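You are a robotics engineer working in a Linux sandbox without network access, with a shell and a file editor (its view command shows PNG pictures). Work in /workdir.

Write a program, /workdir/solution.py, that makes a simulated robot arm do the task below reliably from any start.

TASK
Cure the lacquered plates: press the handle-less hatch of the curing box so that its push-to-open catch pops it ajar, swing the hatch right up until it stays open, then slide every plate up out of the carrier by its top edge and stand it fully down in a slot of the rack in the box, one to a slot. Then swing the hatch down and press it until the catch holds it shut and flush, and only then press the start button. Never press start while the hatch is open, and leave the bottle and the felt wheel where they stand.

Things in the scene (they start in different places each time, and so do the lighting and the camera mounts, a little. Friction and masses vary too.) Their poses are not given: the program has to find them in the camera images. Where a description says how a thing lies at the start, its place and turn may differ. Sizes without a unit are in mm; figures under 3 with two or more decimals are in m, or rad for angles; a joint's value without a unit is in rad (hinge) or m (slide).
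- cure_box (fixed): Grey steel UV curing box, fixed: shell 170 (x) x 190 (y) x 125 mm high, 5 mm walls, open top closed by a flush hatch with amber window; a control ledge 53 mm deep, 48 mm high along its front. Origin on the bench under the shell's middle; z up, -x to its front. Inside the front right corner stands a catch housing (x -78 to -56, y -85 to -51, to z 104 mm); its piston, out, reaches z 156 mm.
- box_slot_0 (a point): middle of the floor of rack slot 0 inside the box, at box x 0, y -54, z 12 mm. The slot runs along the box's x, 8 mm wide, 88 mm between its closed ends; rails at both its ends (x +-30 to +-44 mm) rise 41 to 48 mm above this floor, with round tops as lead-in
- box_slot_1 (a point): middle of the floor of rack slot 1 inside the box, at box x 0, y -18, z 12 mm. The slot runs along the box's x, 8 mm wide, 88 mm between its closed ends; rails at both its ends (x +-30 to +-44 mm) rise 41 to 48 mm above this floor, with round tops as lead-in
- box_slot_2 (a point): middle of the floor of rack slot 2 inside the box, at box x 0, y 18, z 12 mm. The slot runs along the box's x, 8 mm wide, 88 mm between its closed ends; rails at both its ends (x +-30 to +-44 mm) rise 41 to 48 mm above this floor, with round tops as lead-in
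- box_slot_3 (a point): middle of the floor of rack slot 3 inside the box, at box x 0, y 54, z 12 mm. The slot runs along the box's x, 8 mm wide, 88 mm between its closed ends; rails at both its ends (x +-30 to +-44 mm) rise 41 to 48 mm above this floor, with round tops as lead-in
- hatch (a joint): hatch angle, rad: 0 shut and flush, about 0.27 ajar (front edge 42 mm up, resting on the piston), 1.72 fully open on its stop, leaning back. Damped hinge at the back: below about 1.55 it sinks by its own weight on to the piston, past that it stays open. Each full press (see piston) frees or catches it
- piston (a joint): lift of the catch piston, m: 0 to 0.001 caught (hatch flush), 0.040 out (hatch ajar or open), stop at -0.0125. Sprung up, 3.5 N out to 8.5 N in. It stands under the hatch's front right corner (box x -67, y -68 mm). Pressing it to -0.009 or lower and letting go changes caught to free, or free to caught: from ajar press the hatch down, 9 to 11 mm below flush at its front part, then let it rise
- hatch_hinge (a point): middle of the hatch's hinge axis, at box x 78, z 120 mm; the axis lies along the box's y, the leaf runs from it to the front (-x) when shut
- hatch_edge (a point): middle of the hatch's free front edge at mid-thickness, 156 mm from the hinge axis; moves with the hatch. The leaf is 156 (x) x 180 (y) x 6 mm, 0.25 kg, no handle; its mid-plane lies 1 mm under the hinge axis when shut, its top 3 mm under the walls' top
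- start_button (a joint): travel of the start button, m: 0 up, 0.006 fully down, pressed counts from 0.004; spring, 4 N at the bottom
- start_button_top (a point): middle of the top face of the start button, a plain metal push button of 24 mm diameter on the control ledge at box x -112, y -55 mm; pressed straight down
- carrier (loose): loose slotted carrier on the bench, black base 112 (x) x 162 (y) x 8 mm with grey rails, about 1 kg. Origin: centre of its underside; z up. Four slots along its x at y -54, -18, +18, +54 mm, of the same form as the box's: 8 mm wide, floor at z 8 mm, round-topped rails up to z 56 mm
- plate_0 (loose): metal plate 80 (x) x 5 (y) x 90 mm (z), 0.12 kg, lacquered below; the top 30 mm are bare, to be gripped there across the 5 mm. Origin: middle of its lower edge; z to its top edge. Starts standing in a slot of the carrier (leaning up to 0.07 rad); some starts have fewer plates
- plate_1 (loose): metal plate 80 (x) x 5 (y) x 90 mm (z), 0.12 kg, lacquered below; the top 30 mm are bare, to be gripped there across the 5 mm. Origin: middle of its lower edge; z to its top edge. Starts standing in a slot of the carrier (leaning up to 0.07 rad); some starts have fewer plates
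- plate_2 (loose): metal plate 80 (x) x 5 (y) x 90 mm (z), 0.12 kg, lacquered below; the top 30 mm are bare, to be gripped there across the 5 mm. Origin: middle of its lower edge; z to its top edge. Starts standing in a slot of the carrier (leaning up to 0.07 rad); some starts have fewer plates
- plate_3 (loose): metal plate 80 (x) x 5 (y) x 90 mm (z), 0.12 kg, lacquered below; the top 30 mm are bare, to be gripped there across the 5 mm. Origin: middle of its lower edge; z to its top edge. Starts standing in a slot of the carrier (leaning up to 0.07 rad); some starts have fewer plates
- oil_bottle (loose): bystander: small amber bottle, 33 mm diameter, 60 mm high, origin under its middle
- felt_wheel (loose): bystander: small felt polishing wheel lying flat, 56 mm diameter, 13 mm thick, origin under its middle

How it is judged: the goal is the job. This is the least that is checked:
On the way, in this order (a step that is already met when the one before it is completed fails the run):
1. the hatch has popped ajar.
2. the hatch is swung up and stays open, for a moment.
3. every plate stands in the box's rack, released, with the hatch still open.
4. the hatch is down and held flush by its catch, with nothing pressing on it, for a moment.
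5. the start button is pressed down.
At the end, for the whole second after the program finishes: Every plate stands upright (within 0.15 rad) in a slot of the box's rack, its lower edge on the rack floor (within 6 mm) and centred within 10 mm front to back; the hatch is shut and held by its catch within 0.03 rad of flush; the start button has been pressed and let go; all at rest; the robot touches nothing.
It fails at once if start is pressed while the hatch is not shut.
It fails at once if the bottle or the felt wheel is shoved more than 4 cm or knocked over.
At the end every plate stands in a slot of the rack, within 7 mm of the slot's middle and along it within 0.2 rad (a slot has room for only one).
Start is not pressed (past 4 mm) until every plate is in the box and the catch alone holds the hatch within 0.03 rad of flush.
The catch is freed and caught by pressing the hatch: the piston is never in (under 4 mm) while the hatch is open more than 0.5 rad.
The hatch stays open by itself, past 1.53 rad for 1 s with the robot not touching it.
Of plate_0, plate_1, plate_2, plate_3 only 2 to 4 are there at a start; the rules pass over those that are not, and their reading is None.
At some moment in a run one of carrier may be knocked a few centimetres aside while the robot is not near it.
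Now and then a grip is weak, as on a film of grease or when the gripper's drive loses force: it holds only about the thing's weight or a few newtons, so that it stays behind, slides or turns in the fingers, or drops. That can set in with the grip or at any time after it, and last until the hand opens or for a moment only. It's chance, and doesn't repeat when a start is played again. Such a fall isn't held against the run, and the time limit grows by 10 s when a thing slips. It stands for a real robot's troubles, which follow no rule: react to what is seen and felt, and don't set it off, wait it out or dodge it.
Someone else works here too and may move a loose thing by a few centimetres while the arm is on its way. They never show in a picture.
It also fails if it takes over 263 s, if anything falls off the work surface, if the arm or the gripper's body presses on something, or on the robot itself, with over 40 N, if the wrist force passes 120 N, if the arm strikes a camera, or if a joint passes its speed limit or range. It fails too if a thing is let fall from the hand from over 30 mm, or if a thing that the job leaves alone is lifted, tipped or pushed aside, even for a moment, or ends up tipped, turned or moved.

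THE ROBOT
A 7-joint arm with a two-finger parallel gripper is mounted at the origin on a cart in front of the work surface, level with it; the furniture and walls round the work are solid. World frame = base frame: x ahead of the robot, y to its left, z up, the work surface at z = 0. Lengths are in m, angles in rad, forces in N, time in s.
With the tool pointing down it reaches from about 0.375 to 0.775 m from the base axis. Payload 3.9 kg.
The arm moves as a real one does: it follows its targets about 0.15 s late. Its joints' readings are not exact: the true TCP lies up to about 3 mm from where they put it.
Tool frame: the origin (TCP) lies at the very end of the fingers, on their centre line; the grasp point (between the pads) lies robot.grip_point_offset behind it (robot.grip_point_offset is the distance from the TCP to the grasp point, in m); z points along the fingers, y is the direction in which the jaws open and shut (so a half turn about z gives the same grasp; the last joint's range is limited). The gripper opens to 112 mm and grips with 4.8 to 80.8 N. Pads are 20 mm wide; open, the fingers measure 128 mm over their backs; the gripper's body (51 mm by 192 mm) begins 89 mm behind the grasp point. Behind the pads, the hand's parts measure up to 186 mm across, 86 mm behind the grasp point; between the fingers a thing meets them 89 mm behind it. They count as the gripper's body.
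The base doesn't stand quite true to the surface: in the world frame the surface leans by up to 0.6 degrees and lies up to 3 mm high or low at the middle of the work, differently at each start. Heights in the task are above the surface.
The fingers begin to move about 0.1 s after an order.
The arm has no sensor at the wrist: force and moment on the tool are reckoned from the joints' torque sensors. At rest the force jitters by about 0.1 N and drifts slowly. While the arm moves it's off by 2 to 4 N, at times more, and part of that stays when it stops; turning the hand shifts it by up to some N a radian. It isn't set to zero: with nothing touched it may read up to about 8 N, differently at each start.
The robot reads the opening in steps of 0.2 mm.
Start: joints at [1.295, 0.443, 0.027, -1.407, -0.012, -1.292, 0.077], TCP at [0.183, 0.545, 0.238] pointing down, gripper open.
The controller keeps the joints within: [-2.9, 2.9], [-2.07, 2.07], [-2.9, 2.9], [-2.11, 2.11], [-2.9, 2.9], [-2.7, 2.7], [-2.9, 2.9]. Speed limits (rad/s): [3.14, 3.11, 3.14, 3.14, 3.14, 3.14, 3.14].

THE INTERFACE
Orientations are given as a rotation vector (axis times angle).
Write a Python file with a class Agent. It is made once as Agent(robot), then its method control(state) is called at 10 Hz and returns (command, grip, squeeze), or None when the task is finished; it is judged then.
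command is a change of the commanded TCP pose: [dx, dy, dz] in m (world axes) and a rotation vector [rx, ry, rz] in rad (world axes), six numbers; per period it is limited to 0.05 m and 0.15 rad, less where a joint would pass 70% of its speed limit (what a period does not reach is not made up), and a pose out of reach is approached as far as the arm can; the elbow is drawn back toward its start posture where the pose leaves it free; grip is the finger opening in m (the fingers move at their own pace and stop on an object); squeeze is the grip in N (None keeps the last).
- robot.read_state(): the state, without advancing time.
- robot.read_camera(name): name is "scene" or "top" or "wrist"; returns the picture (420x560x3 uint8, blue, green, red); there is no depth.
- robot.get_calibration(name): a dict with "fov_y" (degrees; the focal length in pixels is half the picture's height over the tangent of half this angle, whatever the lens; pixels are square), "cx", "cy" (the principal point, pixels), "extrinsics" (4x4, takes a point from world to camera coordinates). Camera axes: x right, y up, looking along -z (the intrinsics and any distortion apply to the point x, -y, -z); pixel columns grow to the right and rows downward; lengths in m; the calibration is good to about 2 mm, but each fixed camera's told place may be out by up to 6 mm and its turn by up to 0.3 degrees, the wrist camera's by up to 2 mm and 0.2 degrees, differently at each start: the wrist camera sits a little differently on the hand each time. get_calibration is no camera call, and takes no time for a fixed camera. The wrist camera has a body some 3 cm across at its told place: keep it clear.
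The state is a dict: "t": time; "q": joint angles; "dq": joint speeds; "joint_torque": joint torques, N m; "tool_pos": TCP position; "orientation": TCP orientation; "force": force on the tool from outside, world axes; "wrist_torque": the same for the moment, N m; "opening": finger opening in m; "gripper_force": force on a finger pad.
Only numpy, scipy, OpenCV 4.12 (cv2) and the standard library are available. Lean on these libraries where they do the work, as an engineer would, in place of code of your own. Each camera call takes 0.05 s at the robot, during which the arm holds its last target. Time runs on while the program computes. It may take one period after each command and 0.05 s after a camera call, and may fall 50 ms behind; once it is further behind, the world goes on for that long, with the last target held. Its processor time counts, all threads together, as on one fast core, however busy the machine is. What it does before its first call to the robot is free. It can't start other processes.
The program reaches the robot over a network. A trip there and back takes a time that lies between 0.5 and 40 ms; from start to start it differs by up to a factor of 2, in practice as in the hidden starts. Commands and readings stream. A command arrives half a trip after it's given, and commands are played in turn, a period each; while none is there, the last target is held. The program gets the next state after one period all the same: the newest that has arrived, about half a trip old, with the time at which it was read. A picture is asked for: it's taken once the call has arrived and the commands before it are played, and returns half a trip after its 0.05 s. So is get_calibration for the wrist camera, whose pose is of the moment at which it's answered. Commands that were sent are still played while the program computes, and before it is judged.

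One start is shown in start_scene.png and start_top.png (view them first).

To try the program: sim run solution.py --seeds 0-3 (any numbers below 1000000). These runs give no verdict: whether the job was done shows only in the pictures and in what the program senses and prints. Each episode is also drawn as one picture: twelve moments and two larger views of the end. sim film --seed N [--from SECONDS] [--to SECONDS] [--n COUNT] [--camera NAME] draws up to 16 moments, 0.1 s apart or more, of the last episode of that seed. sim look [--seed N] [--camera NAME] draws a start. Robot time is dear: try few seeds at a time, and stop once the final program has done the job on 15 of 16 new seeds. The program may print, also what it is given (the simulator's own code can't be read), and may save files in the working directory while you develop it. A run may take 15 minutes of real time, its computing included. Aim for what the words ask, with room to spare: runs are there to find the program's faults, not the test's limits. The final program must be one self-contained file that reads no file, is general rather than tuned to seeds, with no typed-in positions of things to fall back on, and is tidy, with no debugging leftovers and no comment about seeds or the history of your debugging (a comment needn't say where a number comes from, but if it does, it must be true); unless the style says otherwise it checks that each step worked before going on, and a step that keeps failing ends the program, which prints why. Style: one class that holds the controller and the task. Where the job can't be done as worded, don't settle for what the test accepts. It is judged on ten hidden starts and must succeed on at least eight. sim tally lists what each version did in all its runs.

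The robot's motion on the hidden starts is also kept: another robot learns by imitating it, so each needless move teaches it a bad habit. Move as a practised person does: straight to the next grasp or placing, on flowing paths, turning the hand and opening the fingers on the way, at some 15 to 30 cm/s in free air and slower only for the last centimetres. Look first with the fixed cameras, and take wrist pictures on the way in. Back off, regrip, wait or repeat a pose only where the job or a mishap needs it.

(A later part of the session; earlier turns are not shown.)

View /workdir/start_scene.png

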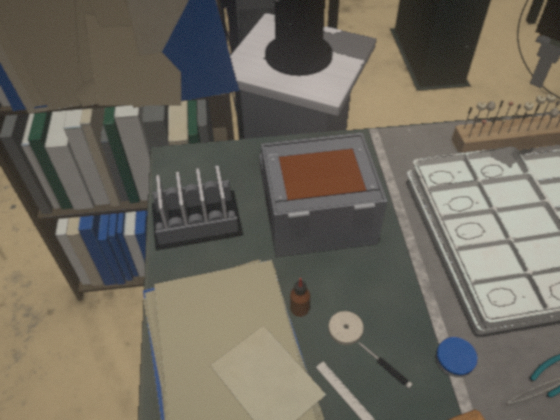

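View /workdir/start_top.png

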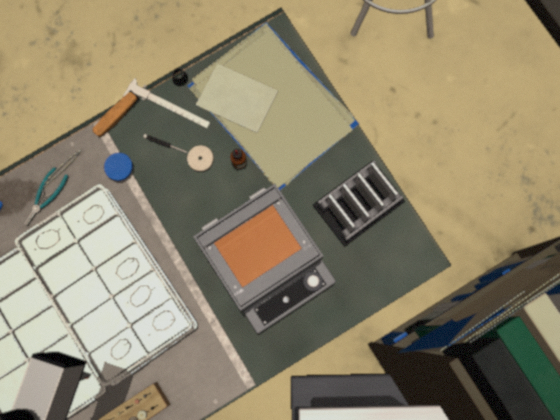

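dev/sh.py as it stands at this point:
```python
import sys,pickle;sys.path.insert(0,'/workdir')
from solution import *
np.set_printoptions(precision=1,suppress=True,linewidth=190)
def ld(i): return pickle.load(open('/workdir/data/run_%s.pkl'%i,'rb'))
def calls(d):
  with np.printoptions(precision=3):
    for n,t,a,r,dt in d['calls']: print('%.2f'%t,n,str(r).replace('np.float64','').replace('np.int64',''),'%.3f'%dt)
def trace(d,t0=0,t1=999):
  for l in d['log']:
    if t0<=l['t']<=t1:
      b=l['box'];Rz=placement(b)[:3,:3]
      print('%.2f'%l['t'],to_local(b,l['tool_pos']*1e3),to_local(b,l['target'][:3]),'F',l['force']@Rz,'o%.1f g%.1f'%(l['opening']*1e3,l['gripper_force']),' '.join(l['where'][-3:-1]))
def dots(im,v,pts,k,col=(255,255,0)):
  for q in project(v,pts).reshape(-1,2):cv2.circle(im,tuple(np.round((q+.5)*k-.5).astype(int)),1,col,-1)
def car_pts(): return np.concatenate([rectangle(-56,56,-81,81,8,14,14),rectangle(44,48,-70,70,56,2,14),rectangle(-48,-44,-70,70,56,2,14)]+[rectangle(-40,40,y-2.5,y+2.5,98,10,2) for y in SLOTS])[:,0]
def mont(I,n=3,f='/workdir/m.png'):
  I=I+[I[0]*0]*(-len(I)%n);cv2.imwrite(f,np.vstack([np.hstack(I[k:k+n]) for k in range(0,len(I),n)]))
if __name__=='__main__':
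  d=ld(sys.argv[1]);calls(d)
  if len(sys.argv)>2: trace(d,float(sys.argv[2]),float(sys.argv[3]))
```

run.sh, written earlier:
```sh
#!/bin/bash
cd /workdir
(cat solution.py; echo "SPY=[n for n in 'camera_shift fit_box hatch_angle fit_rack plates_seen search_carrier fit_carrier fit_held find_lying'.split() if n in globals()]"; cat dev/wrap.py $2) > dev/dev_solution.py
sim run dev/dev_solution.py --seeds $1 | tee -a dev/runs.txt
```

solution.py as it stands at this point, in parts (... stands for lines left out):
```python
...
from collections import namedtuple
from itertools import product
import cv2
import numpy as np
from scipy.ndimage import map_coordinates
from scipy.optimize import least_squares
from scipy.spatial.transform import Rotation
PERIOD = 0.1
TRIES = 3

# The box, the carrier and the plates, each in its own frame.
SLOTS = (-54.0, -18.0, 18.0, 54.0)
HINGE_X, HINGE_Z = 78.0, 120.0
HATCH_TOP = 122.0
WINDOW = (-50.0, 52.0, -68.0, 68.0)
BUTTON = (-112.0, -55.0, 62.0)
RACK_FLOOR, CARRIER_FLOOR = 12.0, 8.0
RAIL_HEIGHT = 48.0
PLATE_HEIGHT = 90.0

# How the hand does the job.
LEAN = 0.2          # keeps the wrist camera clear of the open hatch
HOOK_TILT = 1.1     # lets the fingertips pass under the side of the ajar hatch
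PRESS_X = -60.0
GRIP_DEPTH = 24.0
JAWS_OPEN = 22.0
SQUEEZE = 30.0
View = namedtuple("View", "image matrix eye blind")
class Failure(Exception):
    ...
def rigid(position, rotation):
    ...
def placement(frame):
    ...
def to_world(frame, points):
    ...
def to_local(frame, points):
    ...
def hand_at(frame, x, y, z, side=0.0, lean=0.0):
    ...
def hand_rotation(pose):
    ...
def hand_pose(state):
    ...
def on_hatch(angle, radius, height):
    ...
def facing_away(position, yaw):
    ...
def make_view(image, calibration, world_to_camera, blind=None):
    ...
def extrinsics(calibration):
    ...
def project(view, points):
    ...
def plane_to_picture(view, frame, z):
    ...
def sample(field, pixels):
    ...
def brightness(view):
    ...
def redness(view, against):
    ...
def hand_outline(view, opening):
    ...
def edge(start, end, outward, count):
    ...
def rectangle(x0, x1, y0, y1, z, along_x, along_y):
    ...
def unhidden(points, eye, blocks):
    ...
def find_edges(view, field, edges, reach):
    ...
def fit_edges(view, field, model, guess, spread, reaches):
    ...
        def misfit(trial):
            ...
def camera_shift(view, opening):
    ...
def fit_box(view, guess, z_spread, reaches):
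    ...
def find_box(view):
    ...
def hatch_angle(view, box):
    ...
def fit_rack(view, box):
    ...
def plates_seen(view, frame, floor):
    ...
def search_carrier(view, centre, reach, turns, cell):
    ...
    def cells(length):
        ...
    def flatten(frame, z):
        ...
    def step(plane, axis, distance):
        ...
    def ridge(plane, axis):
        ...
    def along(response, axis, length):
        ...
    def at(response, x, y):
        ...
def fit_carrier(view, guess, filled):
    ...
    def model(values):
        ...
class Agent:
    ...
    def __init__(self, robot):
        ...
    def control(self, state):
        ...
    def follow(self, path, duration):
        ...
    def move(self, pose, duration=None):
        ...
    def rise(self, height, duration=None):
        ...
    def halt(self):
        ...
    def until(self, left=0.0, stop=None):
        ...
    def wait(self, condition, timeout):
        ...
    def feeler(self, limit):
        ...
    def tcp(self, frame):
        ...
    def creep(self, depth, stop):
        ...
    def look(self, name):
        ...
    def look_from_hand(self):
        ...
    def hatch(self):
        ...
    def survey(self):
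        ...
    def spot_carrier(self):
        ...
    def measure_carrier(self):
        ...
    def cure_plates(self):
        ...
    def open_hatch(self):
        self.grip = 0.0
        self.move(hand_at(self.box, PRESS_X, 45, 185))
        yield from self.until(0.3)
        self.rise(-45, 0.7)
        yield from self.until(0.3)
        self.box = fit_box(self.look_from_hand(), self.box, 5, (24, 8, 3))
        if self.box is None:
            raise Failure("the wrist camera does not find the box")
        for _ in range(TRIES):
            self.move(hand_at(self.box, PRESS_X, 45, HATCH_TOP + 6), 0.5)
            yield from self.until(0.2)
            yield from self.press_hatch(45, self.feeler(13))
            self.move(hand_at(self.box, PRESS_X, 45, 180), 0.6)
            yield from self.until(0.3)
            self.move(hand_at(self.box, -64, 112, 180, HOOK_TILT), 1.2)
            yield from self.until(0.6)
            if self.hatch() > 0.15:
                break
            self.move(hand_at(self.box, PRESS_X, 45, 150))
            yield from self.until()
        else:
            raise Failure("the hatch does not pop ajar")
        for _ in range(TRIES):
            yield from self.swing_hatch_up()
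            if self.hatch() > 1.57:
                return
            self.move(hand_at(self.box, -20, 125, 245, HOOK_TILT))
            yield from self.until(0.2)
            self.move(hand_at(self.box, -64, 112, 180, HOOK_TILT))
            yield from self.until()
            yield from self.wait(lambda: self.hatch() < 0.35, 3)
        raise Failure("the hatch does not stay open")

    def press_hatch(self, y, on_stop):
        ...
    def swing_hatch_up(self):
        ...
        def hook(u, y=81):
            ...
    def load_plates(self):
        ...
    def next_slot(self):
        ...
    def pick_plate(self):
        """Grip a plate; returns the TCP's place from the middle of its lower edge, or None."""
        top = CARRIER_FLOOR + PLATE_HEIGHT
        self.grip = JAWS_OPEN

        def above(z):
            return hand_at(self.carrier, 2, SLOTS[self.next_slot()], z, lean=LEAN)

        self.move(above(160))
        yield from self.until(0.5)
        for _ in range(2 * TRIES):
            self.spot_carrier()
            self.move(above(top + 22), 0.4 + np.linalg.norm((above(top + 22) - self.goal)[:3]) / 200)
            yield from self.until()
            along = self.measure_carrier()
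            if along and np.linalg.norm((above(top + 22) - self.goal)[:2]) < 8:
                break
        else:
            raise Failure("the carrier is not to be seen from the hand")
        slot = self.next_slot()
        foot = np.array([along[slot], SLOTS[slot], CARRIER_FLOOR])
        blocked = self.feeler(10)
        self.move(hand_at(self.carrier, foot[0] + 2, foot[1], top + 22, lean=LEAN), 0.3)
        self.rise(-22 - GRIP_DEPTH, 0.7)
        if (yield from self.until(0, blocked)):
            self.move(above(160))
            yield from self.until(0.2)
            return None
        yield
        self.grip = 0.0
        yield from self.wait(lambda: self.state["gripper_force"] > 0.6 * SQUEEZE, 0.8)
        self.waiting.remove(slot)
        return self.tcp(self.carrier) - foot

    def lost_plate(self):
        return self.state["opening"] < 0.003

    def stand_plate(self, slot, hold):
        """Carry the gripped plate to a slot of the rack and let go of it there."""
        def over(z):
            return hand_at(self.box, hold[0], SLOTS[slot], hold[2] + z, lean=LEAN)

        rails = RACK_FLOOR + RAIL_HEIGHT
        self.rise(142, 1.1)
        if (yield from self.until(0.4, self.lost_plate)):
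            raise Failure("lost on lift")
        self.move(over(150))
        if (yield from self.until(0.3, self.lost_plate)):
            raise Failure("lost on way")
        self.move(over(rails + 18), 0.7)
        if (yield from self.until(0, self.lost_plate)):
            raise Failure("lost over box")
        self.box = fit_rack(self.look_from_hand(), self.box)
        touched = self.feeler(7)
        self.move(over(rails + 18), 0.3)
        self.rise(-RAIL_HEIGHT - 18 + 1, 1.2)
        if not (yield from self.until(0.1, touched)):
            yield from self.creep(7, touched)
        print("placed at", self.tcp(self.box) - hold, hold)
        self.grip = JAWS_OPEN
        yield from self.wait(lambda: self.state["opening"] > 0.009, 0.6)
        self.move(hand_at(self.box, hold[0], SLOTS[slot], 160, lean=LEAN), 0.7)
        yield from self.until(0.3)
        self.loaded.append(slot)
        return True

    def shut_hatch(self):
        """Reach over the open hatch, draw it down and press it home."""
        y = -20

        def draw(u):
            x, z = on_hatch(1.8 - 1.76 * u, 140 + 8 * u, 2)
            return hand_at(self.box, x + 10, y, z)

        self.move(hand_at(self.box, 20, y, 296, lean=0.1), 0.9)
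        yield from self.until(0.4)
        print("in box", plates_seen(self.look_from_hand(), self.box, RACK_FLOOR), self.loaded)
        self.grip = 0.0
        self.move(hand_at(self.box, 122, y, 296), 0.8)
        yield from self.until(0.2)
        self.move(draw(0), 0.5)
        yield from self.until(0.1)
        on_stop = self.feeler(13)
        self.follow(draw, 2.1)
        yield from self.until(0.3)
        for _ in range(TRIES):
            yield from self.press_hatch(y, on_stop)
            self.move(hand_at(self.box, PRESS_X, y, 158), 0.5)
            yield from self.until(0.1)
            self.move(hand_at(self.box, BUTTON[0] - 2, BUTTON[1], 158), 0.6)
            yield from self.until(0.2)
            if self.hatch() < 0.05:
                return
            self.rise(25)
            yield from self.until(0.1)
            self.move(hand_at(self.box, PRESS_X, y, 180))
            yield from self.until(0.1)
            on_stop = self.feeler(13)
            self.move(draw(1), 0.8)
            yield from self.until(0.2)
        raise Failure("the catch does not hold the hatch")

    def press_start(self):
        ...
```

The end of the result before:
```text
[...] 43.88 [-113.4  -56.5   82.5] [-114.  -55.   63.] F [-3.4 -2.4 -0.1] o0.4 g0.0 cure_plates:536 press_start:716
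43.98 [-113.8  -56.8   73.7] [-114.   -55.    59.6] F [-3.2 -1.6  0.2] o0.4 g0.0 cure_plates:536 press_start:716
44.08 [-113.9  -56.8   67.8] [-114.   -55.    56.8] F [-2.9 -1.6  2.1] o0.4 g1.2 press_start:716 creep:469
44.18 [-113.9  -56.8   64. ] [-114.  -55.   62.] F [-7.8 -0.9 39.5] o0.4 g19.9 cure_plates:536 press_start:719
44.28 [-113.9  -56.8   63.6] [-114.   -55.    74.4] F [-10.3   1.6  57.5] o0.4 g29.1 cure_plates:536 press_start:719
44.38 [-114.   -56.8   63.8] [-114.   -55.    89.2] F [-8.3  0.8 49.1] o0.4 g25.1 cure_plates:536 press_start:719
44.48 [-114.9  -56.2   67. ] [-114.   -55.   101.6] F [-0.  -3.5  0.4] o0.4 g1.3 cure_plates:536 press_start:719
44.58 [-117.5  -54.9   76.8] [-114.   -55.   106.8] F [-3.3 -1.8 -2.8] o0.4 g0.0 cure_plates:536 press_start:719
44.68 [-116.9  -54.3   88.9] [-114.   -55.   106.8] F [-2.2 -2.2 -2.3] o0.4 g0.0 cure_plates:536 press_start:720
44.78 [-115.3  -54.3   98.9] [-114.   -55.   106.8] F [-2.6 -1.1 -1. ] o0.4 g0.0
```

```bash
cd /workdir; python3 - <<'E'
s=open('solution.py').read()
s=s.replace("BUTTON = (-112.0, -55.0, 62.0)","BUTTON = (-112.0, -55.0, 70.0)")
s=s.replace("self.goal)[:2]) < 8","self.goal)[:2]) < 14")
s=s.replace('''        self.move(hand_at(self.carrier, foot[0] + 2, foot[1], top + 22, lean=LEAN), 0.3)
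''','''        aim = hand_at(self.carrier, foot[0] + 2, foot[1], top + 22, lean=LEAN)
        self.move(aim, 0.25 + np.linalg.norm((aim - self.goal)[:2]) / 50)
        yield from self.until(0.3)
''')
s=s.replace("self.feeler(13)","self.feeler(15)")
s=s.replace('''        print("placed at", self.tcp(self.box) - hold, hold)''','''        print("placed at", np.round(self.tcp(self.box) - hold,1), np.round(hold,1), self.carrier[2]-self.box[2])''')
s=s.replace('raise Failure("lost on lift")','yield from self.dbg()').replace('raise Failure("lost on way")','yield from self.dbg()').replace('raise Failure("lost over box")','yield from self.dbg()')
s=s.replace('''    def lost_plate(self):''','''    def dbg(self):
        yield from self.wait(lambda: False, 1)
        self.look("top"), self.look("scene"), self.look_from_hand()
        raise Failure("lost at %s" % self.state["t"])

    def lost_plate(self):''')
open('solution.py','w').write(s)
E
dev/run.sh 2-9
```

```text
seed 2: stopped at 32.00 s: the program stopped with an error, or used up its computing time (32.0 s, 0.15 s of it while the program computed)
  peaks (forces smoothed over 0.04 s; joint_speed as a share of its limit): {'wrist_N': 52.94, 'joint_speed': 0.35}
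  printed:
    Traceback (most recent call last):
      File "/workdir/dev/dev_solution.py", line 769, in control
        _pk.dump(dict(log=s._log,views=s._views,calls=_calls,he=s.tool_to_camera,lens=s.lens),open('/workdir/data/run_%s.pkl'%s._id,'wb'))
        ~~~~~~~~^^^^^^^^^^^^^^^^^^^^^^^^^^^^^^^^^^^^^^^^^^^^^^^^^^^^^^^^^^^^^^^^^^^^^^^^^^^^^^^^^^^^^^^^^^^^^^^^^^^^^^^^^^^^^^^^^^^^^^^^^^
    OSError: [Errno 27] File too large
    id 51550
    Stopped: the hatch does not stay open
seed 3: ran (39.16 s, 0.15 s of it while the program computed)
  peaks (forces smoothed over 0.04 s; joint_speed as a share of its limit): {'wrist_N': 28.8, 'joint_speed': 0.42}; upsets: ['carrier knocked at 36.5 s']
  printed:
    id 53553
    placed at [ 0.7 16.7 10.1] [ 2.7  1.3 66.7] -1.7384542651433017
    placed at [  0.8 -18.4   9.4] [ 2.5  0.6 66.7] -2.503060676592645
    placed at [  1.1 -55.   15.2] [ 2.5  0.7 66.6] -0.9267810274230623
    in box [0.69793292 0.84583481 0.53219318 0.21604524] [2, 1, 0]
    button at [-113.71934891  -55.96849236   62.10213353]
seed 4: ran (37.29 s, 0.17 s of it while the program computed)
  peaks (forces smoothed over 0.04 s; joint_speed as a share of its limit): {'wrist_N': 36.81, 'joint_speed': 0.37}
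  printed:
    id 67485
    placed at [ 0.7 17.7 11.3] [ 2.5  0.4 66.8] -0.8815200154847784
    placed at [  0.7 -18.5  11.3] [ 2.4  0.5 66.7] -0.8570361775451188
    placed at [  0.8 -54.6  11.5] [ 2.4  0.6 66.7] -0.595121641533162
    in box [0.71426333 0.65804891 0.63026823 0.13062995] [2, 1, 0]
    button at [-113.48140917  -55.29222166   66.41015915]
seed 5: ran (46.99 s, 0.18 s of it while the program computed)
  peaks (forces smoothed over 0.04 s; joint_speed as a share of its limit): {'wrist_N': 35.63, 'joint_speed': 0.36}; upsets: ['carrier knocked at 21.4 s']
  printed:
    id 60056
    placed at [ 1.1 53.8  8.2] [ 2.4  0.3 66.9] -5.8351440938326835
    placed at [ 1.1 17.7  8.3] [ 2.4  0.3 66.8] -5.6762720296785165
    placed at [  0.9 -18.7   8.1] [ 2.5  0.7 66.7] -5.963513332413012
    placed at [  1.  -54.9  10.4] [ 2.4  0.9 66.5] -3.67302967701807
    in box [0.50447369 0.69397291 0.61906819 0.7838538 ] [3, 2, 1, 0]
    button at [-113.5487234   -55.50196882   63.25364903]
seed 6: ran (38.35 s, 0.41 s of it while the program computed)
  peaks (forces smoothed over 0.04 s; joint_speed as a share of its limit): {'wrist_N': 34.31, 'joint_speed': 0.51}; upsets: ['carrier knocked at 8.0 s']
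  printed:
    id 63249
    placed at [ 1.1 18.  10.7] [ 2.5 -0.1 67. ] -1.9678326286344783
    placed at [  0.8 -18.   10.2] [ 2.4  0.  66.9] -2.405913862670345
    placed at [  0.8 -54.2  10.4] [ 2.5  0.1 66.8] -2.458195980661049
    in box [0.63953023 0.85000006 0.74365652 0.15864849] [2, 1, 0]
    button at [-113.75637528  -55.63532843   63.06510407]
seed 7: ran (38.42 s, 0.21 s of it while the program computed)
  peaks (forces smoothed over 0.04 s; joint_speed as a share of its limit): {'wrist_N': 26.74, 'joint_speed': 0.5}; upsets: ['carrier knocked at 12.8 s']
  printed:
    id 21471
    placed at [ 1.1 17.6 10.6] [ 2.6  0.4 66.9] -2.8085009933757874
    placed at [  0.9 -18.1  11.5] [ 2.5  0.1 66.9] -1.9056191095742467
    placed at [  0.6 -53.9  11. ] [ 2.4  0.1 66.9] -2.35485659019189
    in box [0.6126481  0.85000006 0.7193475  0.13385078] [2, 1, 0]
    button at [-113.46258927  -55.04900346   62.81829968]
seed 8: ran (38.66 s, 0.17 s of it while the program computed)
  peaks (forces smoothed over 0.04 s; joint_speed as a share of its limit): {'wrist_N': 32.65, 'joint_speed': 0.5}; upsets: ['carrier knocked at 26.1 s']
  printed:
    id 27105
    placed at [ 0.3 18.   6.4] [ 2.4  0.2 66.8] -1.5187508324868761
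    placed at [  1.  -18.5   9.3] [ 2.5  0.4 66.7] -2.814513199786747
    placed at [  0.7 -54.7  10.1] [ 2.6  0.6 66.7] -2.0619647808245944
    in box [0.77690161 0.85000006 0.44873133 0.14224672] [2, 1, 0]
    button at [-113.42919876  -54.97216225   63.45730318]
seed 9: ran (38.71 s, 0.28 s of it while the program computed)
  peaks (forces smoothed over 0.04 s; joint_speed as a share of its limit): {'wrist_N': 33.82, 'joint_speed': 0.34}
  printed:
    id 96946
    placed at [ 1.  17.8 10.6] [ 2.4  0.3 66.8] -1.2337486496417247
    placed at [  0.8 -18.3  10.3] [ 2.4  0.4 66.8] -1.4576660763186264
    placed at [  0.3 -54.2   6.4] [ 2.4  0.4 66.7] -1.6010481103689829
    in box [0.75724797 0.85000006 0.80820556 0.13762974] [2, 1, 0]
    button at [-113.60525843  -55.5773335    63.38398153]
seed 2 drawn, picture: /workdir/pics/film_23_2.png
seed 3 drawn, picture: /workdir/pics/film_23_3.png
seed 4 drawn, picture: /workdir/pics/film_23_4.png
seed 5 drawn, picture: /workdir/pics/film_23_5.png
seed 6 drawn, picture: /workdir/pics/film_23_6.png
seed 7 drawn, picture: /workdir/pics/film_23_7.png
seed 8 drawn, picture: /workdir/pics/film_23_8.png
seed 9 drawn, picture: /workdir/pics/film_23_9.png
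8 run
```

View /workdir/pics/film_23_2.png

```bash
cd /workdir/dev; ls -la ../data/run*; python3 sh.py 27105 10 15.5 | grep -v '^[0-9.]* [a-z]'; echo; python3 sh.py 96946 24 30.5| grep -v '^[0-9.]* [a-z]'; echo;  python3 sh.py 53553 24.5 30.5| grep -v '^[0-9.]* [a-z]'
```

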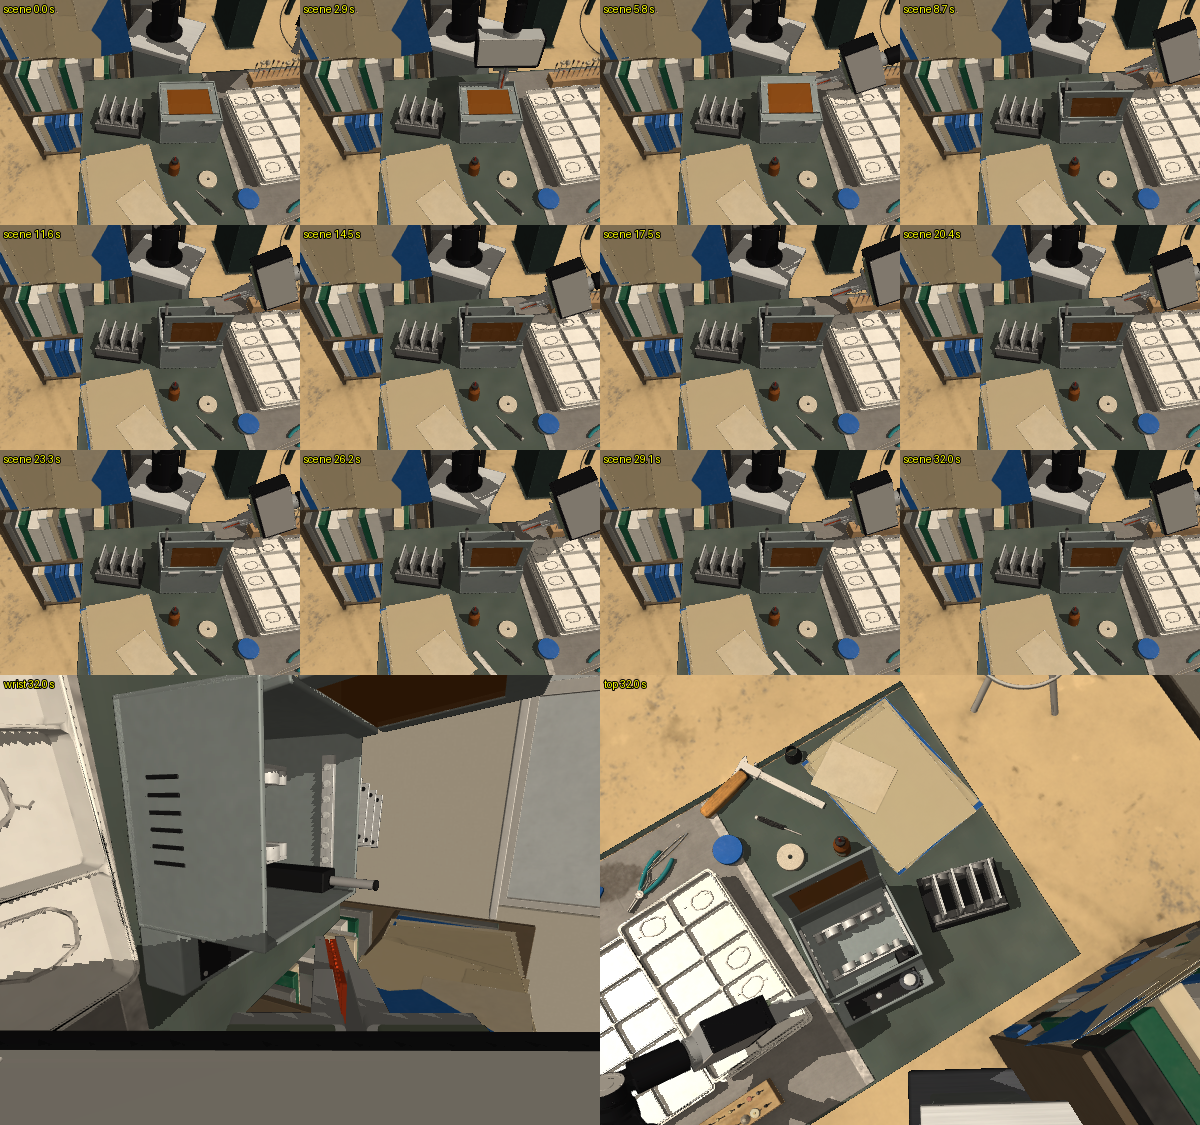

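```text
-rw-r--r-- 1 agent agent 16257044 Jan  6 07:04 ../data/run_21471.pkl
-rw-r--r-- 1 agent agent 16259195 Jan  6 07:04 ../data/run_27105.pkl
-rw-r--r-- 1 agent agent 21017595 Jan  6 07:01 ../data/run_35785.pkl
-rw-r--r-- 1 agent agent 67108864 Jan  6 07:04 ../data/run_51550.pkl
-rw-r--r-- 1 agent agent 16262614 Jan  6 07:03 ../data/run_53553.pkl
-rw-r--r-- 1 agent agent 19141140 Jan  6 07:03 ../data/run_60056.pkl
-rw-r--r-- 1 agent agent 16254980 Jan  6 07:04 ../data/run_63249.pkl
-rw-r--r-- 1 agent agent 16249232 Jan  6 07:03 ../data/run_67485.pkl
-rw-r--r-- 1 agent agent 16258521 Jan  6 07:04 ../data/run_96946.pkl
10.07 [  -4.1 -171.6   74.9] [  -4.  -171.9   72.5] F [-1.7  3.2  1.9] o22.0 g0.0 load_plates:598 pick_plate:640
10.18 [  -3.9 -171.7   73.5] [  -4.  -171.9   72.5] F [-1.6  2.9  2. ] o22.0 g0.0 load_plates:598 pick_plate:640
10.28 [  -3.7 -171.8   73.4] [  -4.  -171.9   72.5] F [-1.5  2.8  2.3] o15.3 g0.0 load_plates:598 pick_plate:640
10.38 [  -3.6 -171.7   73.3] [  -4.  -171.9   75.8] F [-1.7  2.7  2.9] o4.8 g30.0 load_plates:599 stand_plate:659
10.47 [  -3.6 -171.7   73.3] [  -4.  -171.9   84.9] F [-2.1  2.7  4.2] o4.8 g30.0 load_plates:599 stand_plate:659
10.57 [  -3.8 -171.6   73.3] [  -4.  -171.9   98.4] F [0.2 2.1 5.1] o4.8 g30.0 load_plates:599 stand_plate:659
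10.68 [  -6.8 -169.9   76.3] [  -4.  -171.9  115.2] F [ 0.3  0.8 -0.8] o4.8 g30.0 load_plates:599 stand_plate:659
10.78 [  -6.2 -170.    88.4] [  -4.  -171.9  133.8] F [ 0.6  1.  -1.3] o4.8 g30.0 load_plates:599 stand_plate:659
10.88 [  -5.  -170.3  104.7] [  -4.  -171.9  153.1] F [ 0.5  1.7 -1. ] o4.8 g30.0 load_plates:599 stand_plate:659
10.97 [  -5.  -170.9  122.2] [  -4.  -171.9  171.8] F [-0.2  2.6  0.7] o4.8 g30.0 load_plates:599 stand_plate:659
11.07 [  -4.8 -171.   140.8] [  -3.9 -167.5  188.6] F [-0.1  1.4 -0.3] o4.8 g30.0 load_plates:599 stand_plate:662
11.18 [  -4.5 -170.8  159.5] [  -3.5 -155.3  202.3] F [ 0.2  3.2 -0.5] o4.8 g30.0 load_plates:599 stand_plate:662
11.28 [  -4.4 -168.1  176.9] [  -2.8 -137.2  211.6] F [0.1 2.4 0. ] o4.8 g30.0 load_plates:599 stand_plate:662
11.38 [  -4.2 -160.   191.9] [  -2.1 -114.8  215.2] F [ 0.3  0.6 -0.8] o4.8 g30.0 load_plates:599 stand_plate:662
11.47 [  -3.9 -146.4  203.5] [ -1.2 -89.9 215.5] F [-0.7  1.2 -0.8] o4.8 g30.0 load_plates:599 stand_plate:662
11.57 [  -0.9 -129.3  212.7] [ -0.4 -64.  215.8] F [ 0.4 -0.   1.4] o4.8 g30.0 load_plates:599 stand_plate:662
11.68 [   0.3 -106.6  216. ] [  0.5 -39.1 216.1] F [0.3 1.  0.8] o4.8 g30.0 load_plates:599 stand_plate:662
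11.78 [  0.1 -81.1 216.6] [  1.2 -16.7 216.4] F [-1.   1.2  0.5] o4.8 g30.0 load_plates:599 stand_plate:662
11.88 [  0.1 -55.9 216.9] [  1.8   1.5 212.6] F [-0.7  2.1  0.3] o4.8 g30.0 load_plates:599 stand_plate:665
11.97 [  1.2 -32.6 217. ] [  2.3  13.6 202.5] F [-0.8  2.6  1.3] o4.8 g30.0 load_plates:599 stand_plate:665
12.07 [  2.2 -12.6 214.8] [  2.4  18.  188.5] F [-1.3  2.8  0.9] o4.8 g30.0 load_plates:599 stand_plate:665
12.18 [  3.1   2.4 210.5] [  2.4  18.  173.2] F [-0.4  3.1  1.1] o4.8 g30.0 load_plates:599 stand_plate:665
12.28 [  3.9  11.3 200.3] [  2.4  18.  159.1] F [-0.1  2.6  1.2] o4.8 g30.0 load_plates:599 stand_plate:665
12.38 [  3.8  16.  185.8] [  2.4  18.  148.8] F [0.  2.1 1.8] o4.8 g30.0 load_plates:599 stand_plate:665
12.47 [  3.9  18.4 171.5] [  2.4  18.  144.8] F [0.2 1.9 0.4] o4.8 g30.0 load_plates:599 stand_plate:665
12.57 [  3.4  18.9 159.6] [  2.1  17.9 143.6] F [-0.   1.7 -0.2] o4.8 g30.0 load_plates:599 stand_plate:671
12.74 [  2.7  17.7 148.6] [  2.3  18.  140. ] F [ 0.6  1.1 -0.1] o4.8 g30.0 load_plates:599 stand_plate:671
12.84 [  2.9  17.6 146.1] [  2.4  18.  134.7] F [-0.1  2.   0.5] o4.8 g30.0 load_plates:599 stand_plate:671
12.94 [  3.2  17.5 143.1] [  2.4  18.  128. ] F [0.6 2.6 0.4] o4.8 g30.0 load_plates:599 stand_plate:671
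13.04 [  3.1  17.9 138.2] [  2.4  18.  120.4] F [ 0.8  1.8 -0.2] o4.8 g30.0 load_plates:599 stand_plate:671
13.14 [  3.   18.1 131.8] [  2.4  18.  112.3] F [-0.1  2.6  0.6] o4.8 g30.0 load_plates:599 stand_plate:671
13.24 [  2.9  18.2 124.6] [  2.4  18.  104.3] F [-0.2  1.8 -0.6] o4.8 g30.0 load_plates:599 stand_plate:671
13.34 [  2.8  18.2 116.7] [ 2.4 18.  96.7] F [0.1 1.4 0.7] o4.8 g30.0 load_plates:599 stand_plate:671
13.44 [  2.7  18.2 108.7] [ 2.4 18.  90. ] F [0.3 2.1 0.8] o4.8 g30.0 load_plates:599 stand_plate:671
13.54 [  2.7  18.2 101. ] [ 2.4 18.  84.6] F [-0.6  1.5  0.6] o4.8 g30.0 load_plates:599 stand_plate:671
13.64 [ 2.6 18.2 94. ] [ 2.4 18.  81.1] F [0.2 3.  1. ] o4.8 g30.0 load_plates:599 stand_plate:671
13.74 [ 2.6 18.2 88.1] [ 2.4 18.  78.6] F [-1.3  3.4  0.5] o4.8 g30.0 stand_plate:672 creep:469
13.84 [ 2.6 18.2 83.8] [ 2.4 18.  77.4] F [0.5 3.5 0.1] o4.8 g30.0 stand_plate:672 creep:469
13.94 [ 2.6 18.2 80.8] [ 2.4 18.  76.2] F [0.6 3.4 0.2] o4.8 g30.0 stand_plate:672 creep:469
14.04 [ 2.7 18.2 78.9] [ 2.4 18.  75. ] F [1.1 3.  0.2] o4.8 g30.0 stand_plate:672 creep:469
14.14 [ 2.8 18.2 77.6] [ 2.4 18.  73.8] F [0.4 2.8 0.2] o4.8 g30.0 stand_plate:672 creep:469
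14.24 [ 3.2 18.2 76.8] [ 2.4 18.  72.6] F [-0.6  3.   3.8] o4.8 g30.0 stand_plate:672 creep:469
14.34 [ 3.5 18.2 75.7] [ 2.4 18.  72.6] F [0.3 2.3 4.7] o4.8 g30.0 stand_plate:672 creep:469
14.44 [ 3.2 18.2 74.4] [ 2.4 18.  72.6] F [0.7 1.9 4.2] o4.8 g30.0 stand_plate:672 creep:469
14.54 [ 3.  18.2 73.6] [ 2.4 18.  72.6] F [0.9 2.2 4.2] o4.8 g30.0 stand_plate:672 creep:469
14.64 [ 2.9 18.2 73.4] [ 2.4 18.  72.6] F [1.5 2.2 4.2] o4.8 g30.0 stand_plate:672 creep:469
14.74 [ 2.7 18.2 73.3] [ 2.4 18.  72.6] F [1.9 1.8 3.9] o4.8 g30.0 load_plates:599 stand_plate:675
14.84 [ 2.6 18.2 73.1] [ 2.4 18.  72.6] F [1.8 2.2 3.6] o4.8 g30.0 load_plates:599 stand_plate:675
14.94 [ 2.2 18.2 72.8] [ 2.4 18.  77.5] F [1.1 1.9 1. ] o11.8 g0.0 load_plates:599 stand_plate:677
15.04 [ 2.  18.1 72.7] [ 2.4 18.  90. ] F [0.9 2.  0.7] o20.3 g0.0 load_plates:599 stand_plate:677
15.14 [-0.4 17.8 72.7] [  2.4  18.  107. ] F [-0.1  2.1  1.5] o21.8 g0.0 load_plates:599 stand_plate:677
15.24 [-1.2 17.8 80.3] [  2.4  18.  125.6] F [0.1 2.  1.3] o22.0 g0.0 load_plates:599 stand_plate:677
15.34 [ 0.3 18.4 95.7] [  2.3  13.6 142.6] F [-0.8  2.4  1. ] o22.0 g0.0 load_plates:598 pick_plate:617
15.44 [  0.8  18.7 113.1] [  2.    1.3 155. ] F [0.6 2.2 1.4] o22.0 g0.0 load_plates:598 pick_plate:617

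24.09 [ -26.9 -247.1   96.8] [ -27.6 -247.3   74.9] F [-3.4 -1.8 -2.5] o22.0 g0.0 load_plates:598 pick_plate:634
24.19 [ -27.3 -247.    87.4] [ -27.6 -247.3   72.4] F [-2.9 -0.5 -2.6] o22.0 g0.0 load_plates:598 pick_plate:634
24.29 [ -27.5 -247.    79.7] [ -27.6 -247.3   72.4] F [-2.3 -0.9 -1.8] o22.0 g0.0 cure_plates:534 load_plates:598
24.39 [ -27.6 -247.    75. ] [ -27.6 -247.3   72.4] F [-2.6 -1.2 -2.1] o22.0 g0.0 load_plates:598 pick_plate:640
24.49 [ -27.5 -247.1   73.5] [ -27.6 -247.3   72.4] F [-2.4 -1.  -1.5] o22.0 g0.0 load_plates:598 pick_plate:640
24.59 [ -27.2 -247.    73.3] [ -27.6 -247.3   72.4] F [-2.4 -1.3 -1.5] o16.1 g0.0 load_plates:598 pick_plate:640
24.69 [ -27.1 -246.9   73.1] [ -27.6 -247.3   75.7] F [-3.  -2.2 -0.2] o4.8 g26.8 load_plates:599 stand_plate:659
24.79 [ -27.1 -246.8   73.1] [ -27.6 -247.3   84.8] F [-4.1 -0.6  4.5] o4.8 g30.0 load_plates:599 stand_plate:659
24.89 [ -27.1 -246.8   73.1] [ -27.6 -247.3   98.3] F [-1.6 -1.2  1.2] o4.8 g27.6 load_plates:599 stand_plate:659
24.99 [ -31.  -245.4   75.1] [ -27.6 -247.3  115.1] F [-4.3 -1.7 -5. ] o4.8 g22.7 load_plates:599 stand_plate:659
25.09 [ -30.4 -245.6   86.8] [ -27.6 -247.3  133.7] F [-4.3 -1.  -4.7] o4.8 g22.6 load_plates:599 stand_plate:659
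25.19 [ -28.5 -246.   103.2] [ -27.6 -247.3  153.1] F [-2.7 -1.  -3. ] o4.8 g22.6 load_plates:599 stand_plate:659
25.29 [ -28.  -246.1  120.5] [ -27.6 -247.3  171.7] F [-2.6 -0.7 -4.1] o4.8 g22.6 load_plates:599 stand_plate:659
25.39 [ -28.  -246.6  139.1] [ -26.9 -242.8  188.5] F [-3.4 -0.9 -2.9] o4.8 g22.6 load_plates:599 stand_plate:662
25.49 [ -27.8 -246.5  157.8] [ -25.  -230.4  202.2] F [-3.5 -1.5 -3.7] o4.8 g22.6 load_plates:599 stand_plate:662
25.59 [ -27.5 -244.4  175.5] [ -22.1 -212.   211.5] F [-3.9 -1.2 -3.1] o4.8 g22.6 load_plates:599 stand_plate:662
25.69 [ -27.1 -238.1  190.8] [ -18.6 -189.2  215.1] F [-3.4 -2.5 -2.1] o4.8 g22.6 load_plates:599 stand_plate:662
25.79 [ -25.2 -225.   203. ] [ -14.6 -163.8  215.4] F [-4.3 -3.  -2.9] o4.8 g22.6 load_plates:599 stand_plate:662
25.89 [ -20.4 -203.9  211.3] [ -10.6 -137.5  215.7] F [-3.4 -2.3 -3.6] o4.8 g22.6 load_plates:599 stand_plate:662
25.99 [ -13.7 -180.5  216.6] [  -6.6 -112.1  216. ] F [-3.2 -1.5 -2. ] o4.8 g22.6 load_plates:599 stand_plate:662
26.09 [  -9.6 -155.   217.8] [ -3.1 -89.3 216.3] F [-2.3 -0.8 -3.6] o4.8 g22.6 load_plates:599 stand_plate:662
26.19 [  -6.  -129.3  218.2] [ -0.2 -70.8 212.5] F [-2.9 -0.8 -2.1] o4.8 g22.6 load_plates:599 stand_plate:665
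26.29 [  -2.6 -105.2  218.2] [  1.7 -58.5 202.4] F [-2.5 -0.8 -2.3] o4.8 g22.6 load_plates:599 stand_plate:665
26.39 [ -0.7 -84.3 216.7] [  2.4 -54.  188.4] F [-2.8 -0.1 -2.8] o4.8 g22.6 load_plates:599 stand_plate:665
26.49 [  2.3 -68.5 212.5] [  2.4 -54.  173. ] F [-2.4  0.7 -2.4] o4.8 g22.6 load_plates:599 stand_plate:665
26.59 [  3.3 -59.1 200.6] [  2.4 -54.  159. ] F [-3.7 -0.3 -3.1] o4.8 g22.6 load_plates:599 stand_plate:665
26.69 [  3.4 -54.6 185.4] [  2.4 -54.  148.7] F [-3.3 -1.1 -2.3] o4.8 g22.6 load_plates:599 stand_plate:665
26.79 [  3.6 -52.3 170.9] [  2.4 -54.  144.7] F [-3.2 -0.4 -2.4] o4.8 g22.6 load_plates:599 stand_plate:665
26.89 [  3.7 -50.8 158.8] [  2.4 -53.7 143.4] F [-2.9  0.  -3.7] o4.8 g22.6 load_plates:599 stand_plate:671
27.06 [  3.1 -53.1 148. ] [  2.4 -53.9 139.9] F [-4.1 -0.3 -1.6] o4.8 g22.6 load_plates:599 stand_plate:671
27.16 [  3.3 -53.6 145.8] [  2.4 -54.  134.6] F [-3.7 -0.3 -1.4] o4.8 g22.6 load_plates:599 stand_plate:671
27.26 [  3.3 -53.6 143. ] [  2.4 -54.  127.9] F [-4.5 -0.  -1.4] o4.8 g22.6 load_plates:599 stand_plate:671
27.36 [  3.1 -53.8 138.4] [  2.4 -54.  120.3] F [-2.5 -0.9 -1.6] o4.8 g22.6 load_plates:599 stand_plate:671
27.46 [  3.  -53.8 132.2] [  2.4 -54.  112.2] F [-1.2 -0.7 -3.3] o4.8 g22.6 load_plates:599 stand_plate:671
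27.56 [  2.8 -53.8 125. ] [  2.4 -54.  104.2] F [-2.8 -0.6 -2.2] o4.8 g22.6 load_plates:599 stand_plate:671
27.66 [  2.8 -53.8 117.2] [  2.4 -54.   96.6] F [-2.4 -1.3 -2.5] o4.8 g22.6 load_plates:599 stand_plate:671
27.76 [  2.7 -53.8 109.2] [  2.4 -54.   89.9] F [-1.8 -1.6 -2.7] o4.8 g22.6 load_plates:599 stand_plate:671
27.86 [  2.6 -53.8 101.5] [  2.4 -54.   84.5] F [-3.2 -1.5 -3.7] o4.8 g22.6 load_plates:599 stand_plate:671
27.96 [  2.6 -53.8  94.4] [  2.4 -54.   81. ] F [-4.1 -0.6 -3.2] o4.8 g22.6 load_plates:599 stand_plate:671
28.06 [  2.6 -53.8  88.4] [  2.4 -54.   78.5] F [-4.  -0.1 -3.7] o4.8 g22.6 stand_plate:672 creep:469
28.16 [  2.5 -53.8  83.9] [  2.4 -54.   77.3] F [-3.  -0.7 -2.7] o4.8 g22.6 stand_plate:672 creep:469
28.26 [  2.6 -53.8  80.9] [  2.4 -54.   76.1] F [-3.1 -1.2 -2.6] o4.8 g22.6 stand_plate:672 creep:469
28.36 [  2.7 -53.8  78.9] [  2.4 -54.   74.9] F [-3.1 -0.9 -1.9] o4.8 g22.6 stand_plate:672 creep:469
28.46 [  2.8 -53.8  77.6] [  2.4 -54.   73.7] F [-3.1 -0.5 -0.5] o4.8 g22.6 stand_plate:672 creep:469
28.56 [  3.1 -53.8  76.7] [  2.4 -54.   72.5] F [-3.3 -0.5  1.3] o4.8 g22.6 stand_plate:672 creep:469
28.66 [  3.2 -53.8  75.6] [  2.4 -54.   72.5] F [-3.  -0.1  0.9] o4.8 g22.6 stand_plate:672 creep:469
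28.76 [  3.1 -53.8  74.3] [  2.4 -54.   72.5] F [-3.3 -0.3  0.9] o4.8 g22.6 stand_plate:672 creep:469
28.86 [  2.9 -53.8  73.5] [  2.4 -54.   72.5] F [-2.8 -0.5  0.9] o4.8 g22.6 stand_plate:672 creep:469
28.96 [  2.8 -53.8  73.3] [  2.4 -54.   72.5] F [-2.7 -0.3  0.2] o4.8 g22.6 stand_plate:672 creep:469
29.06 [  2.7 -53.8  73.2] [  2.4 -54.   72.5] F [-2.2 -0.4  0.1] o4.8 g22.6 load_plates:599 stand_plate:675
29.16 [  2.6 -53.8  73. ] [  2.4 -54.   72.5] F [-1.8 -0.7  0.2] o4.8 g22.6 load_plates:599 stand_plate:675
29.26 [  2.2 -53.8  72.7] [  2.4 -54.   77.4] F [-3.  -0.5 -1.8] o10.9 g0.0 load_plates:599 stand_plate:677
29.36 [  2.1 -53.9  72.7] [  2.4 -54.   89.9] F [-2.8 -0.4 -1.8] o20.1 g0.0 load_plates:599 stand_plate:677
29.46 [  0.2 -54.   72.5] [  2.4 -54.  106.9] F [-3.4 -0.2 -3.1] o21.8 g0.0 load_plates:599 stand_plate:677
29.56 [ -1.4 -54.   78.9] [  2.4 -54.  125.6] F [-3.8 -2.7 -2.6] o22.0 g0.0 load_plates:599 stand_plate:677
29.66 [  0.3 -53.6  94.2] [  3.  -52.8 147.3] F [-2.4 -0.6 -1.6] o22.0 g0.0 cure_plates:535 shut_hatch:690
29.76 [  0.8 -53.  111.8] [  4.6 -49.7 172.3] F [-2.9 -0.6 -1.9] o22.0 g0.0 cure_plates:535 shut_hatch:690
29.86 [  1.2 -51.6 131.7] [  6.9 -45.2 195.3] F [-3.6 -1.  -3.1] o22.0 g0.0 cure_plates:535 shut_hatch:690
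29.96 [  2.7 -50.1 154.6] [  9.7 -39.8 216.7] F [-2.7 -0.8 -2.4] o22.0 g0.0 cure_plates:535 shut_hatch:690
30.06 [  4.7 -48.4 178.2] [ 12.6 -34.2 239.3] F [-3.  -0.3 -1.9] o22.0 g0.0 cure_plates:535 shut_hatch:690
30.16 [  7.2 -45.  200.7] [ 19.8 -28.8 260.7] F [-2.9 -1.1 -2.5] o22.0 g0.0 cure_plates:535 shut_hatch:694
30.32 [ 11.8 -37.1 231.3] [ 33.7 -24.3 278.8] F [-2.3 -0.2 -3.3] o22.0 g0.0 cure_plates:535 shut_hatch:694
30.43 [ 15.8 -32.7 250.2] [ 51.7 -21.2 291.3] F [-4.3 -1.6 -2.2] o16.1 g0.0 cure_plates:535 shut_hatch:694

24.66 [ -55.7 -284.1  121.2] [ -58.3 -283.9  109.5] F [ 1.  -1.   0.3] o22.0 g0.0 load_plates:598 pick_plate:634
24.76 [ -55.3 -284.5  118.9] [ -58.6 -283.9  101. ] F [ 0.6 -1.4  0.8] o22.0 g0.0 load_plates:598 pick_plate:634
24.86 [ -56.3 -284.3  113.8] [ -58.6 -283.9   91.2] F [ 1.2 -0.7 -0.1] o22.0 g0.0 load_plates:598 pick_plate:634
24.96 [ -57.1 -283.9  106.1] [ -58.6 -283.9   82.2] F [ 1.1 -1.   1. ] o22.0 g0.0 load_plates:598 pick_plate:634
25.06 [ -57.7 -283.8   96.8] [ -58.6 -283.9   75.6] F [1.8 0.2 1.6] o22.0 g0.0 load_plates:598 pick_plate:634
25.16 [ -58.1 -283.6   87.4] [ -58.6 -283.9   73.1] F [ 0.6 -0.9  0.6] o22.0 g0.0 load_plates:598 pick_plate:634
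25.26 [ -58.4 -283.5   79.9] [ -58.6 -283.9   73.1] F [ 1.2 -0.9 -0.6] o22.0 g0.0 cure_plates:534 load_plates:598
25.36 [ -58.5 -283.5   75.5] [ -58.6 -283.9   73.1] F [ 1.  -1.9  0.1] o22.0 g0.0 load_plates:598 pick_plate:640
25.46 [ -58.4 -283.5   74.1] [ -58.6 -283.9   73.1] F [ 0.9 -1.2  0.3] o22.0 g0.0 load_plates:598 pick_plate:640
25.56 [ -58.1 -283.5   73.9] [ -58.6 -283.9   73.1] F [ 1.  -1.2  0.2] o15.3 g0.0 load_plates:598 pick_plate:640
25.66 [ -58.  -283.3   73.7] [ -58.6 -283.9   76.4] F [ 0.1 -0.3  2.1] o4.8 g30.0 load_plates:599 stand_plate:659
25.76 [ -57.9 -283.3   73.7] [ -58.6 -283.9   85.4] F [-0.8 -0.9  6. ] o4.8 g30.0 load_plates:599 stand_plate:659
25.86 [ -57.9 -283.3   73.7] [ -58.6 -283.9   99. ] F [ 2.3 -1.8  4.4] o4.8 g30.0 load_plates:599 stand_plate:659
25.96 [ -61.4 -281.6   76.2] [ -58.6 -283.9  115.7] F [ 0.9 -3.4 -3.8] o4.8 g30.0 load_plates:599 stand_plate:659
26.06 [ -60.9 -281.7   88.3] [ -58.6 -283.9  134.4] F [ 1.1 -2.  -3.2] o4.8 g30.0 load_plates:599 stand_plate:659
26.16 [ -59.3 -282.2  105.3] [ -58.6 -283.9  153.7] F [ 1.7 -1.2 -1.4] o4.8 g30.0 load_plates:599 stand_plate:659
26.26 [ -58.8 -282.3  123. ] [ -58.6 -283.9  172.4] F [ 0.7 -1.  -1.8] o4.8 g30.0 load_plates:599 stand_plate:659
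26.36 [ -58.6 -282.5  141.6] [ -57.5 -280.   189.2] F [ 1.7 -1.2 -0.2] o4.8 g30.0 load_plates:599 stand_plate:662
26.46 [ -58.5 -282.6  160.3] [ -54.7 -269.2  202.8] F [ 1.8 -0.1 -0.9] o4.8 g30.0 load_plates:599 stand_plate:662
26.56 [ -58.7 -281.6  177.7] [ -50.3 -252.8  212. ] F [ 0.7 -2.5 -0.9] o4.8 g30.0 load_plates:599 stand_plate:662
26.66 [ -57.6 -275.4  192.7] [ -44.8 -232.   215.4] F [ 1.  -2.1 -1. ] o4.8 g30.0 load_plates:599 stand_plate:662
26.76 [ -54.2 -262.8  204.7] [ -38.4 -208.   215.6] F [ 0.6 -2.8 -0.9] o4.8 g30.0 load_plates:599 stand_plate:662
26.86 [ -45.8 -244.3  213.9] [ -31.5 -182.2  215.8] F [ 1.8 -2.6  0.7] o4.8 g30.0 load_plates:599 stand_plate:662
26.96 [ -38.8 -221.8  217.5] [ -24.5 -155.7  216. ] F [ 2.  -1.9 -0.6] o4.8 g30.0 load_plates:599 stand_plate:662
27.06 [ -33.8 -196.4  217.9] [ -17.6 -129.9  216.1] F [ 0.7 -3.1 -0.9] o4.8 g30.0 load_plates:599 stand_plate:662
27.16 [ -27.2 -170.4  218.2] [ -11.3 -105.9  216.3] F [ 0.8 -2.8 -1.2] o4.8 g30.0 load_plates:599 stand_plate:662
27.26 [ -20.2 -144.5  218.5] [ -5.7 -85.1 216.4] F [-0.6 -1.2 -2.2] o4.8 g30.0 load_plates:599 stand_plate:662
27.36 [ -13.7 -119.8  218.7] [ -1.4 -68.6 212.6] F [ 1.  -1.5 -0.9] o4.8 g30.0 load_plates:599 stand_plate:665
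27.46 [ -7.7 -97.6 218.6] [  1.5 -57.9 202.3] F [ 2.  -0.3 -1.3] o4.8 g30.0 load_plates:599 stand_plate:665
27.56 [ -2.5 -79.1 217.4] [  2.5 -54.  188.3] F [ 1.  -0.5 -1.8] o4.8 g30.0 load_plates:599 stand_plate:665
27.66 [  1.6 -65.6 212.5] [  2.5 -54.  173. ] F [ 0.6 -1.1  0.2] o4.8 g30.0 load_plates:599 stand_plate:665
27.76 [  3.2 -57.6 199.5] [  2.5 -54.  158.9] F [ 0.3 -0.6 -0.6] o4.8 g30.0 load_plates:599 stand_plate:665
27.86 [  3.7 -53.2 184.1] [  2.5 -54.  148.6] F [ 0.8 -2.4 -0.5] o4.8 g30.0 load_plates:599 stand_plate:665
27.96 [  4.2 -51.  169.7] [  2.5 -54.  144.6] F [ 0.3 -0.6 -0.8] o4.8 g30.0 load_plates:599 stand_plate:665
28.06 [  4.  -52.2 157.9] [  2.5 -54.6 143.4] F [ 0.   0.1 -1.8] o4.8 g30.0 load_plates:599 stand_plate:671
28.22 [  3.1 -54.5 147.9] [  2.5 -54.2 139.8] F [ 0.6 -1.6 -0.6] o4.8 g30.0 load_plates:599 stand_plate:671
28.32 [  3.3 -54.5 145.6] [  2.5 -54.  134.5] F [ 1.3 -2.1 -1. ] o4.8 g30.0 load_plates:599 stand_plate:671
28.42 [  3.4 -54.2 142.6] [  2.5 -54.  127.8] F [ 1.7 -1.5 -0.6] o4.8 g30.0 load_plates:599 stand_plate:671
28.52 [  3.3 -54.  137.9] [  2.5 -54.  120.2] F [ 1.7 -1.3 -0.2] o4.8 g30.0 load_plates:599 stand_plate:671
28.62 [  3.1 -53.8 131.6] [  2.5 -54.  112.1] F [ 1.9 -1.2 -1.1] o4.8 g30.0 load_plates:599 stand_plate:671
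28.72 [  3.  -53.8 124.4] [  2.5 -54.  104.1] F [ 0.9 -0.6 -0.6] o4.8 g30.0 load_plates:599 stand_plate:671
28.82 [  2.9 -53.8 116.5] [  2.5 -54.   96.5] F [ 1.6 -0.1 -1.2] o4.8 g30.0 load_plates:599 stand_plate:671
28.92 [  2.9 -53.8 108.5] [  2.5 -54.   89.8] F [ 1.4 -1.4 -1.6] o4.8 g30.0 load_plates:599 stand_plate:671
29.02 [  2.8 -53.8 100.8] [  2.5 -54.   84.5] F [ 1.4 -1.8 -0.3] o4.8 g30.0 load_plates:599 stand_plate:671
29.12 [  2.8 -53.8  93.8] [  2.5 -54.   80.9] F [ 0.5 -0.2 -0.7] o4.8 g30.0 load_plates:599 stand_plate:671
29.22 [  2.7 -53.8  87.9] [  2.5 -54.   78.4] F [ 1.4 -0.9 -1.1] o5.0 g8.3 stand_plate:672 creep:469
29.32 [  2.7 -53.8  83.6] [  2.5 -54.   77.2] F [-0.3 -0.2 -0.5] o4.8 g30.0 stand_plate:672 creep:469
29.42 [  3.7 -54.3  81.9] [  2.5 -54.   77.2] F [-4.9  0.7 27.7] o4.8 g30.0 load_plates:599 stand_plate:675
29.52 [  4.7 -54.6  81.9] [  2.5 -54.   77.2] F [-5.1  0.4 31.1] o4.8 g30.0 load_plates:599 stand_plate:675
29.62 [  3.6 -54.   79.5] [  2.5 -54.   81.8] F [ 2.2 -0.8  1.3] o11.6 g0.0 load_plates:599 stand_plate:677
29.72 [  3.  -53.8  78.2] [  2.5 -54.   93.7] F [ 2.1 -1.   1.1] o20.3 g0.0 load_plates:599 stand_plate:677
29.82 [  1.6 -53.8  78.1] [  2.5 -54.  109.8] F [ 2.4 -1.   0.7] o21.8 g0.0 load_plates:599 stand_plate:677
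29.92 [ -1.4 -53.5  83.4] [  2.5 -54.  127.4] F [ 1.4 -2.1 -0.7] o22.0 g0.0 load_plates:599 stand_plate:677
30.02 [  0.4 -53.5  98.5] [  3.1 -52.8 148.3] F [ 2.1 -1.4  0.9] o22.0 g0.0 cure_plates:535 shut_hatch:690
30.12 [  1.1 -53.2 115.8] [  4.7 -49.7 172.6] F [ 0.4 -1.8  0.3] o22.0 g0.0 cure_plates:535 shut_hatch:690
30.22 [  1.7 -51.7 135. ] [  7.1 -45.2 195.3] F [ 1.5 -1.4 -0.8] o22.0 g0.0 cure_plates:535 shut_hatch:690
30.32 [  3.1 -49.4 157.2] [  9.8 -39.8 216.7] F [ 1.2 -2.8 -0.9] o22.0 g0.0 cure_plates:535 shut_hatch:690
30.42 [  5.1 -47.2 180.2] [ 12.7 -34.2 239.3] F [ 0.9 -1.9  0.2] o22.0 g0.0 cure_plates:535 shut_hatch:690
```

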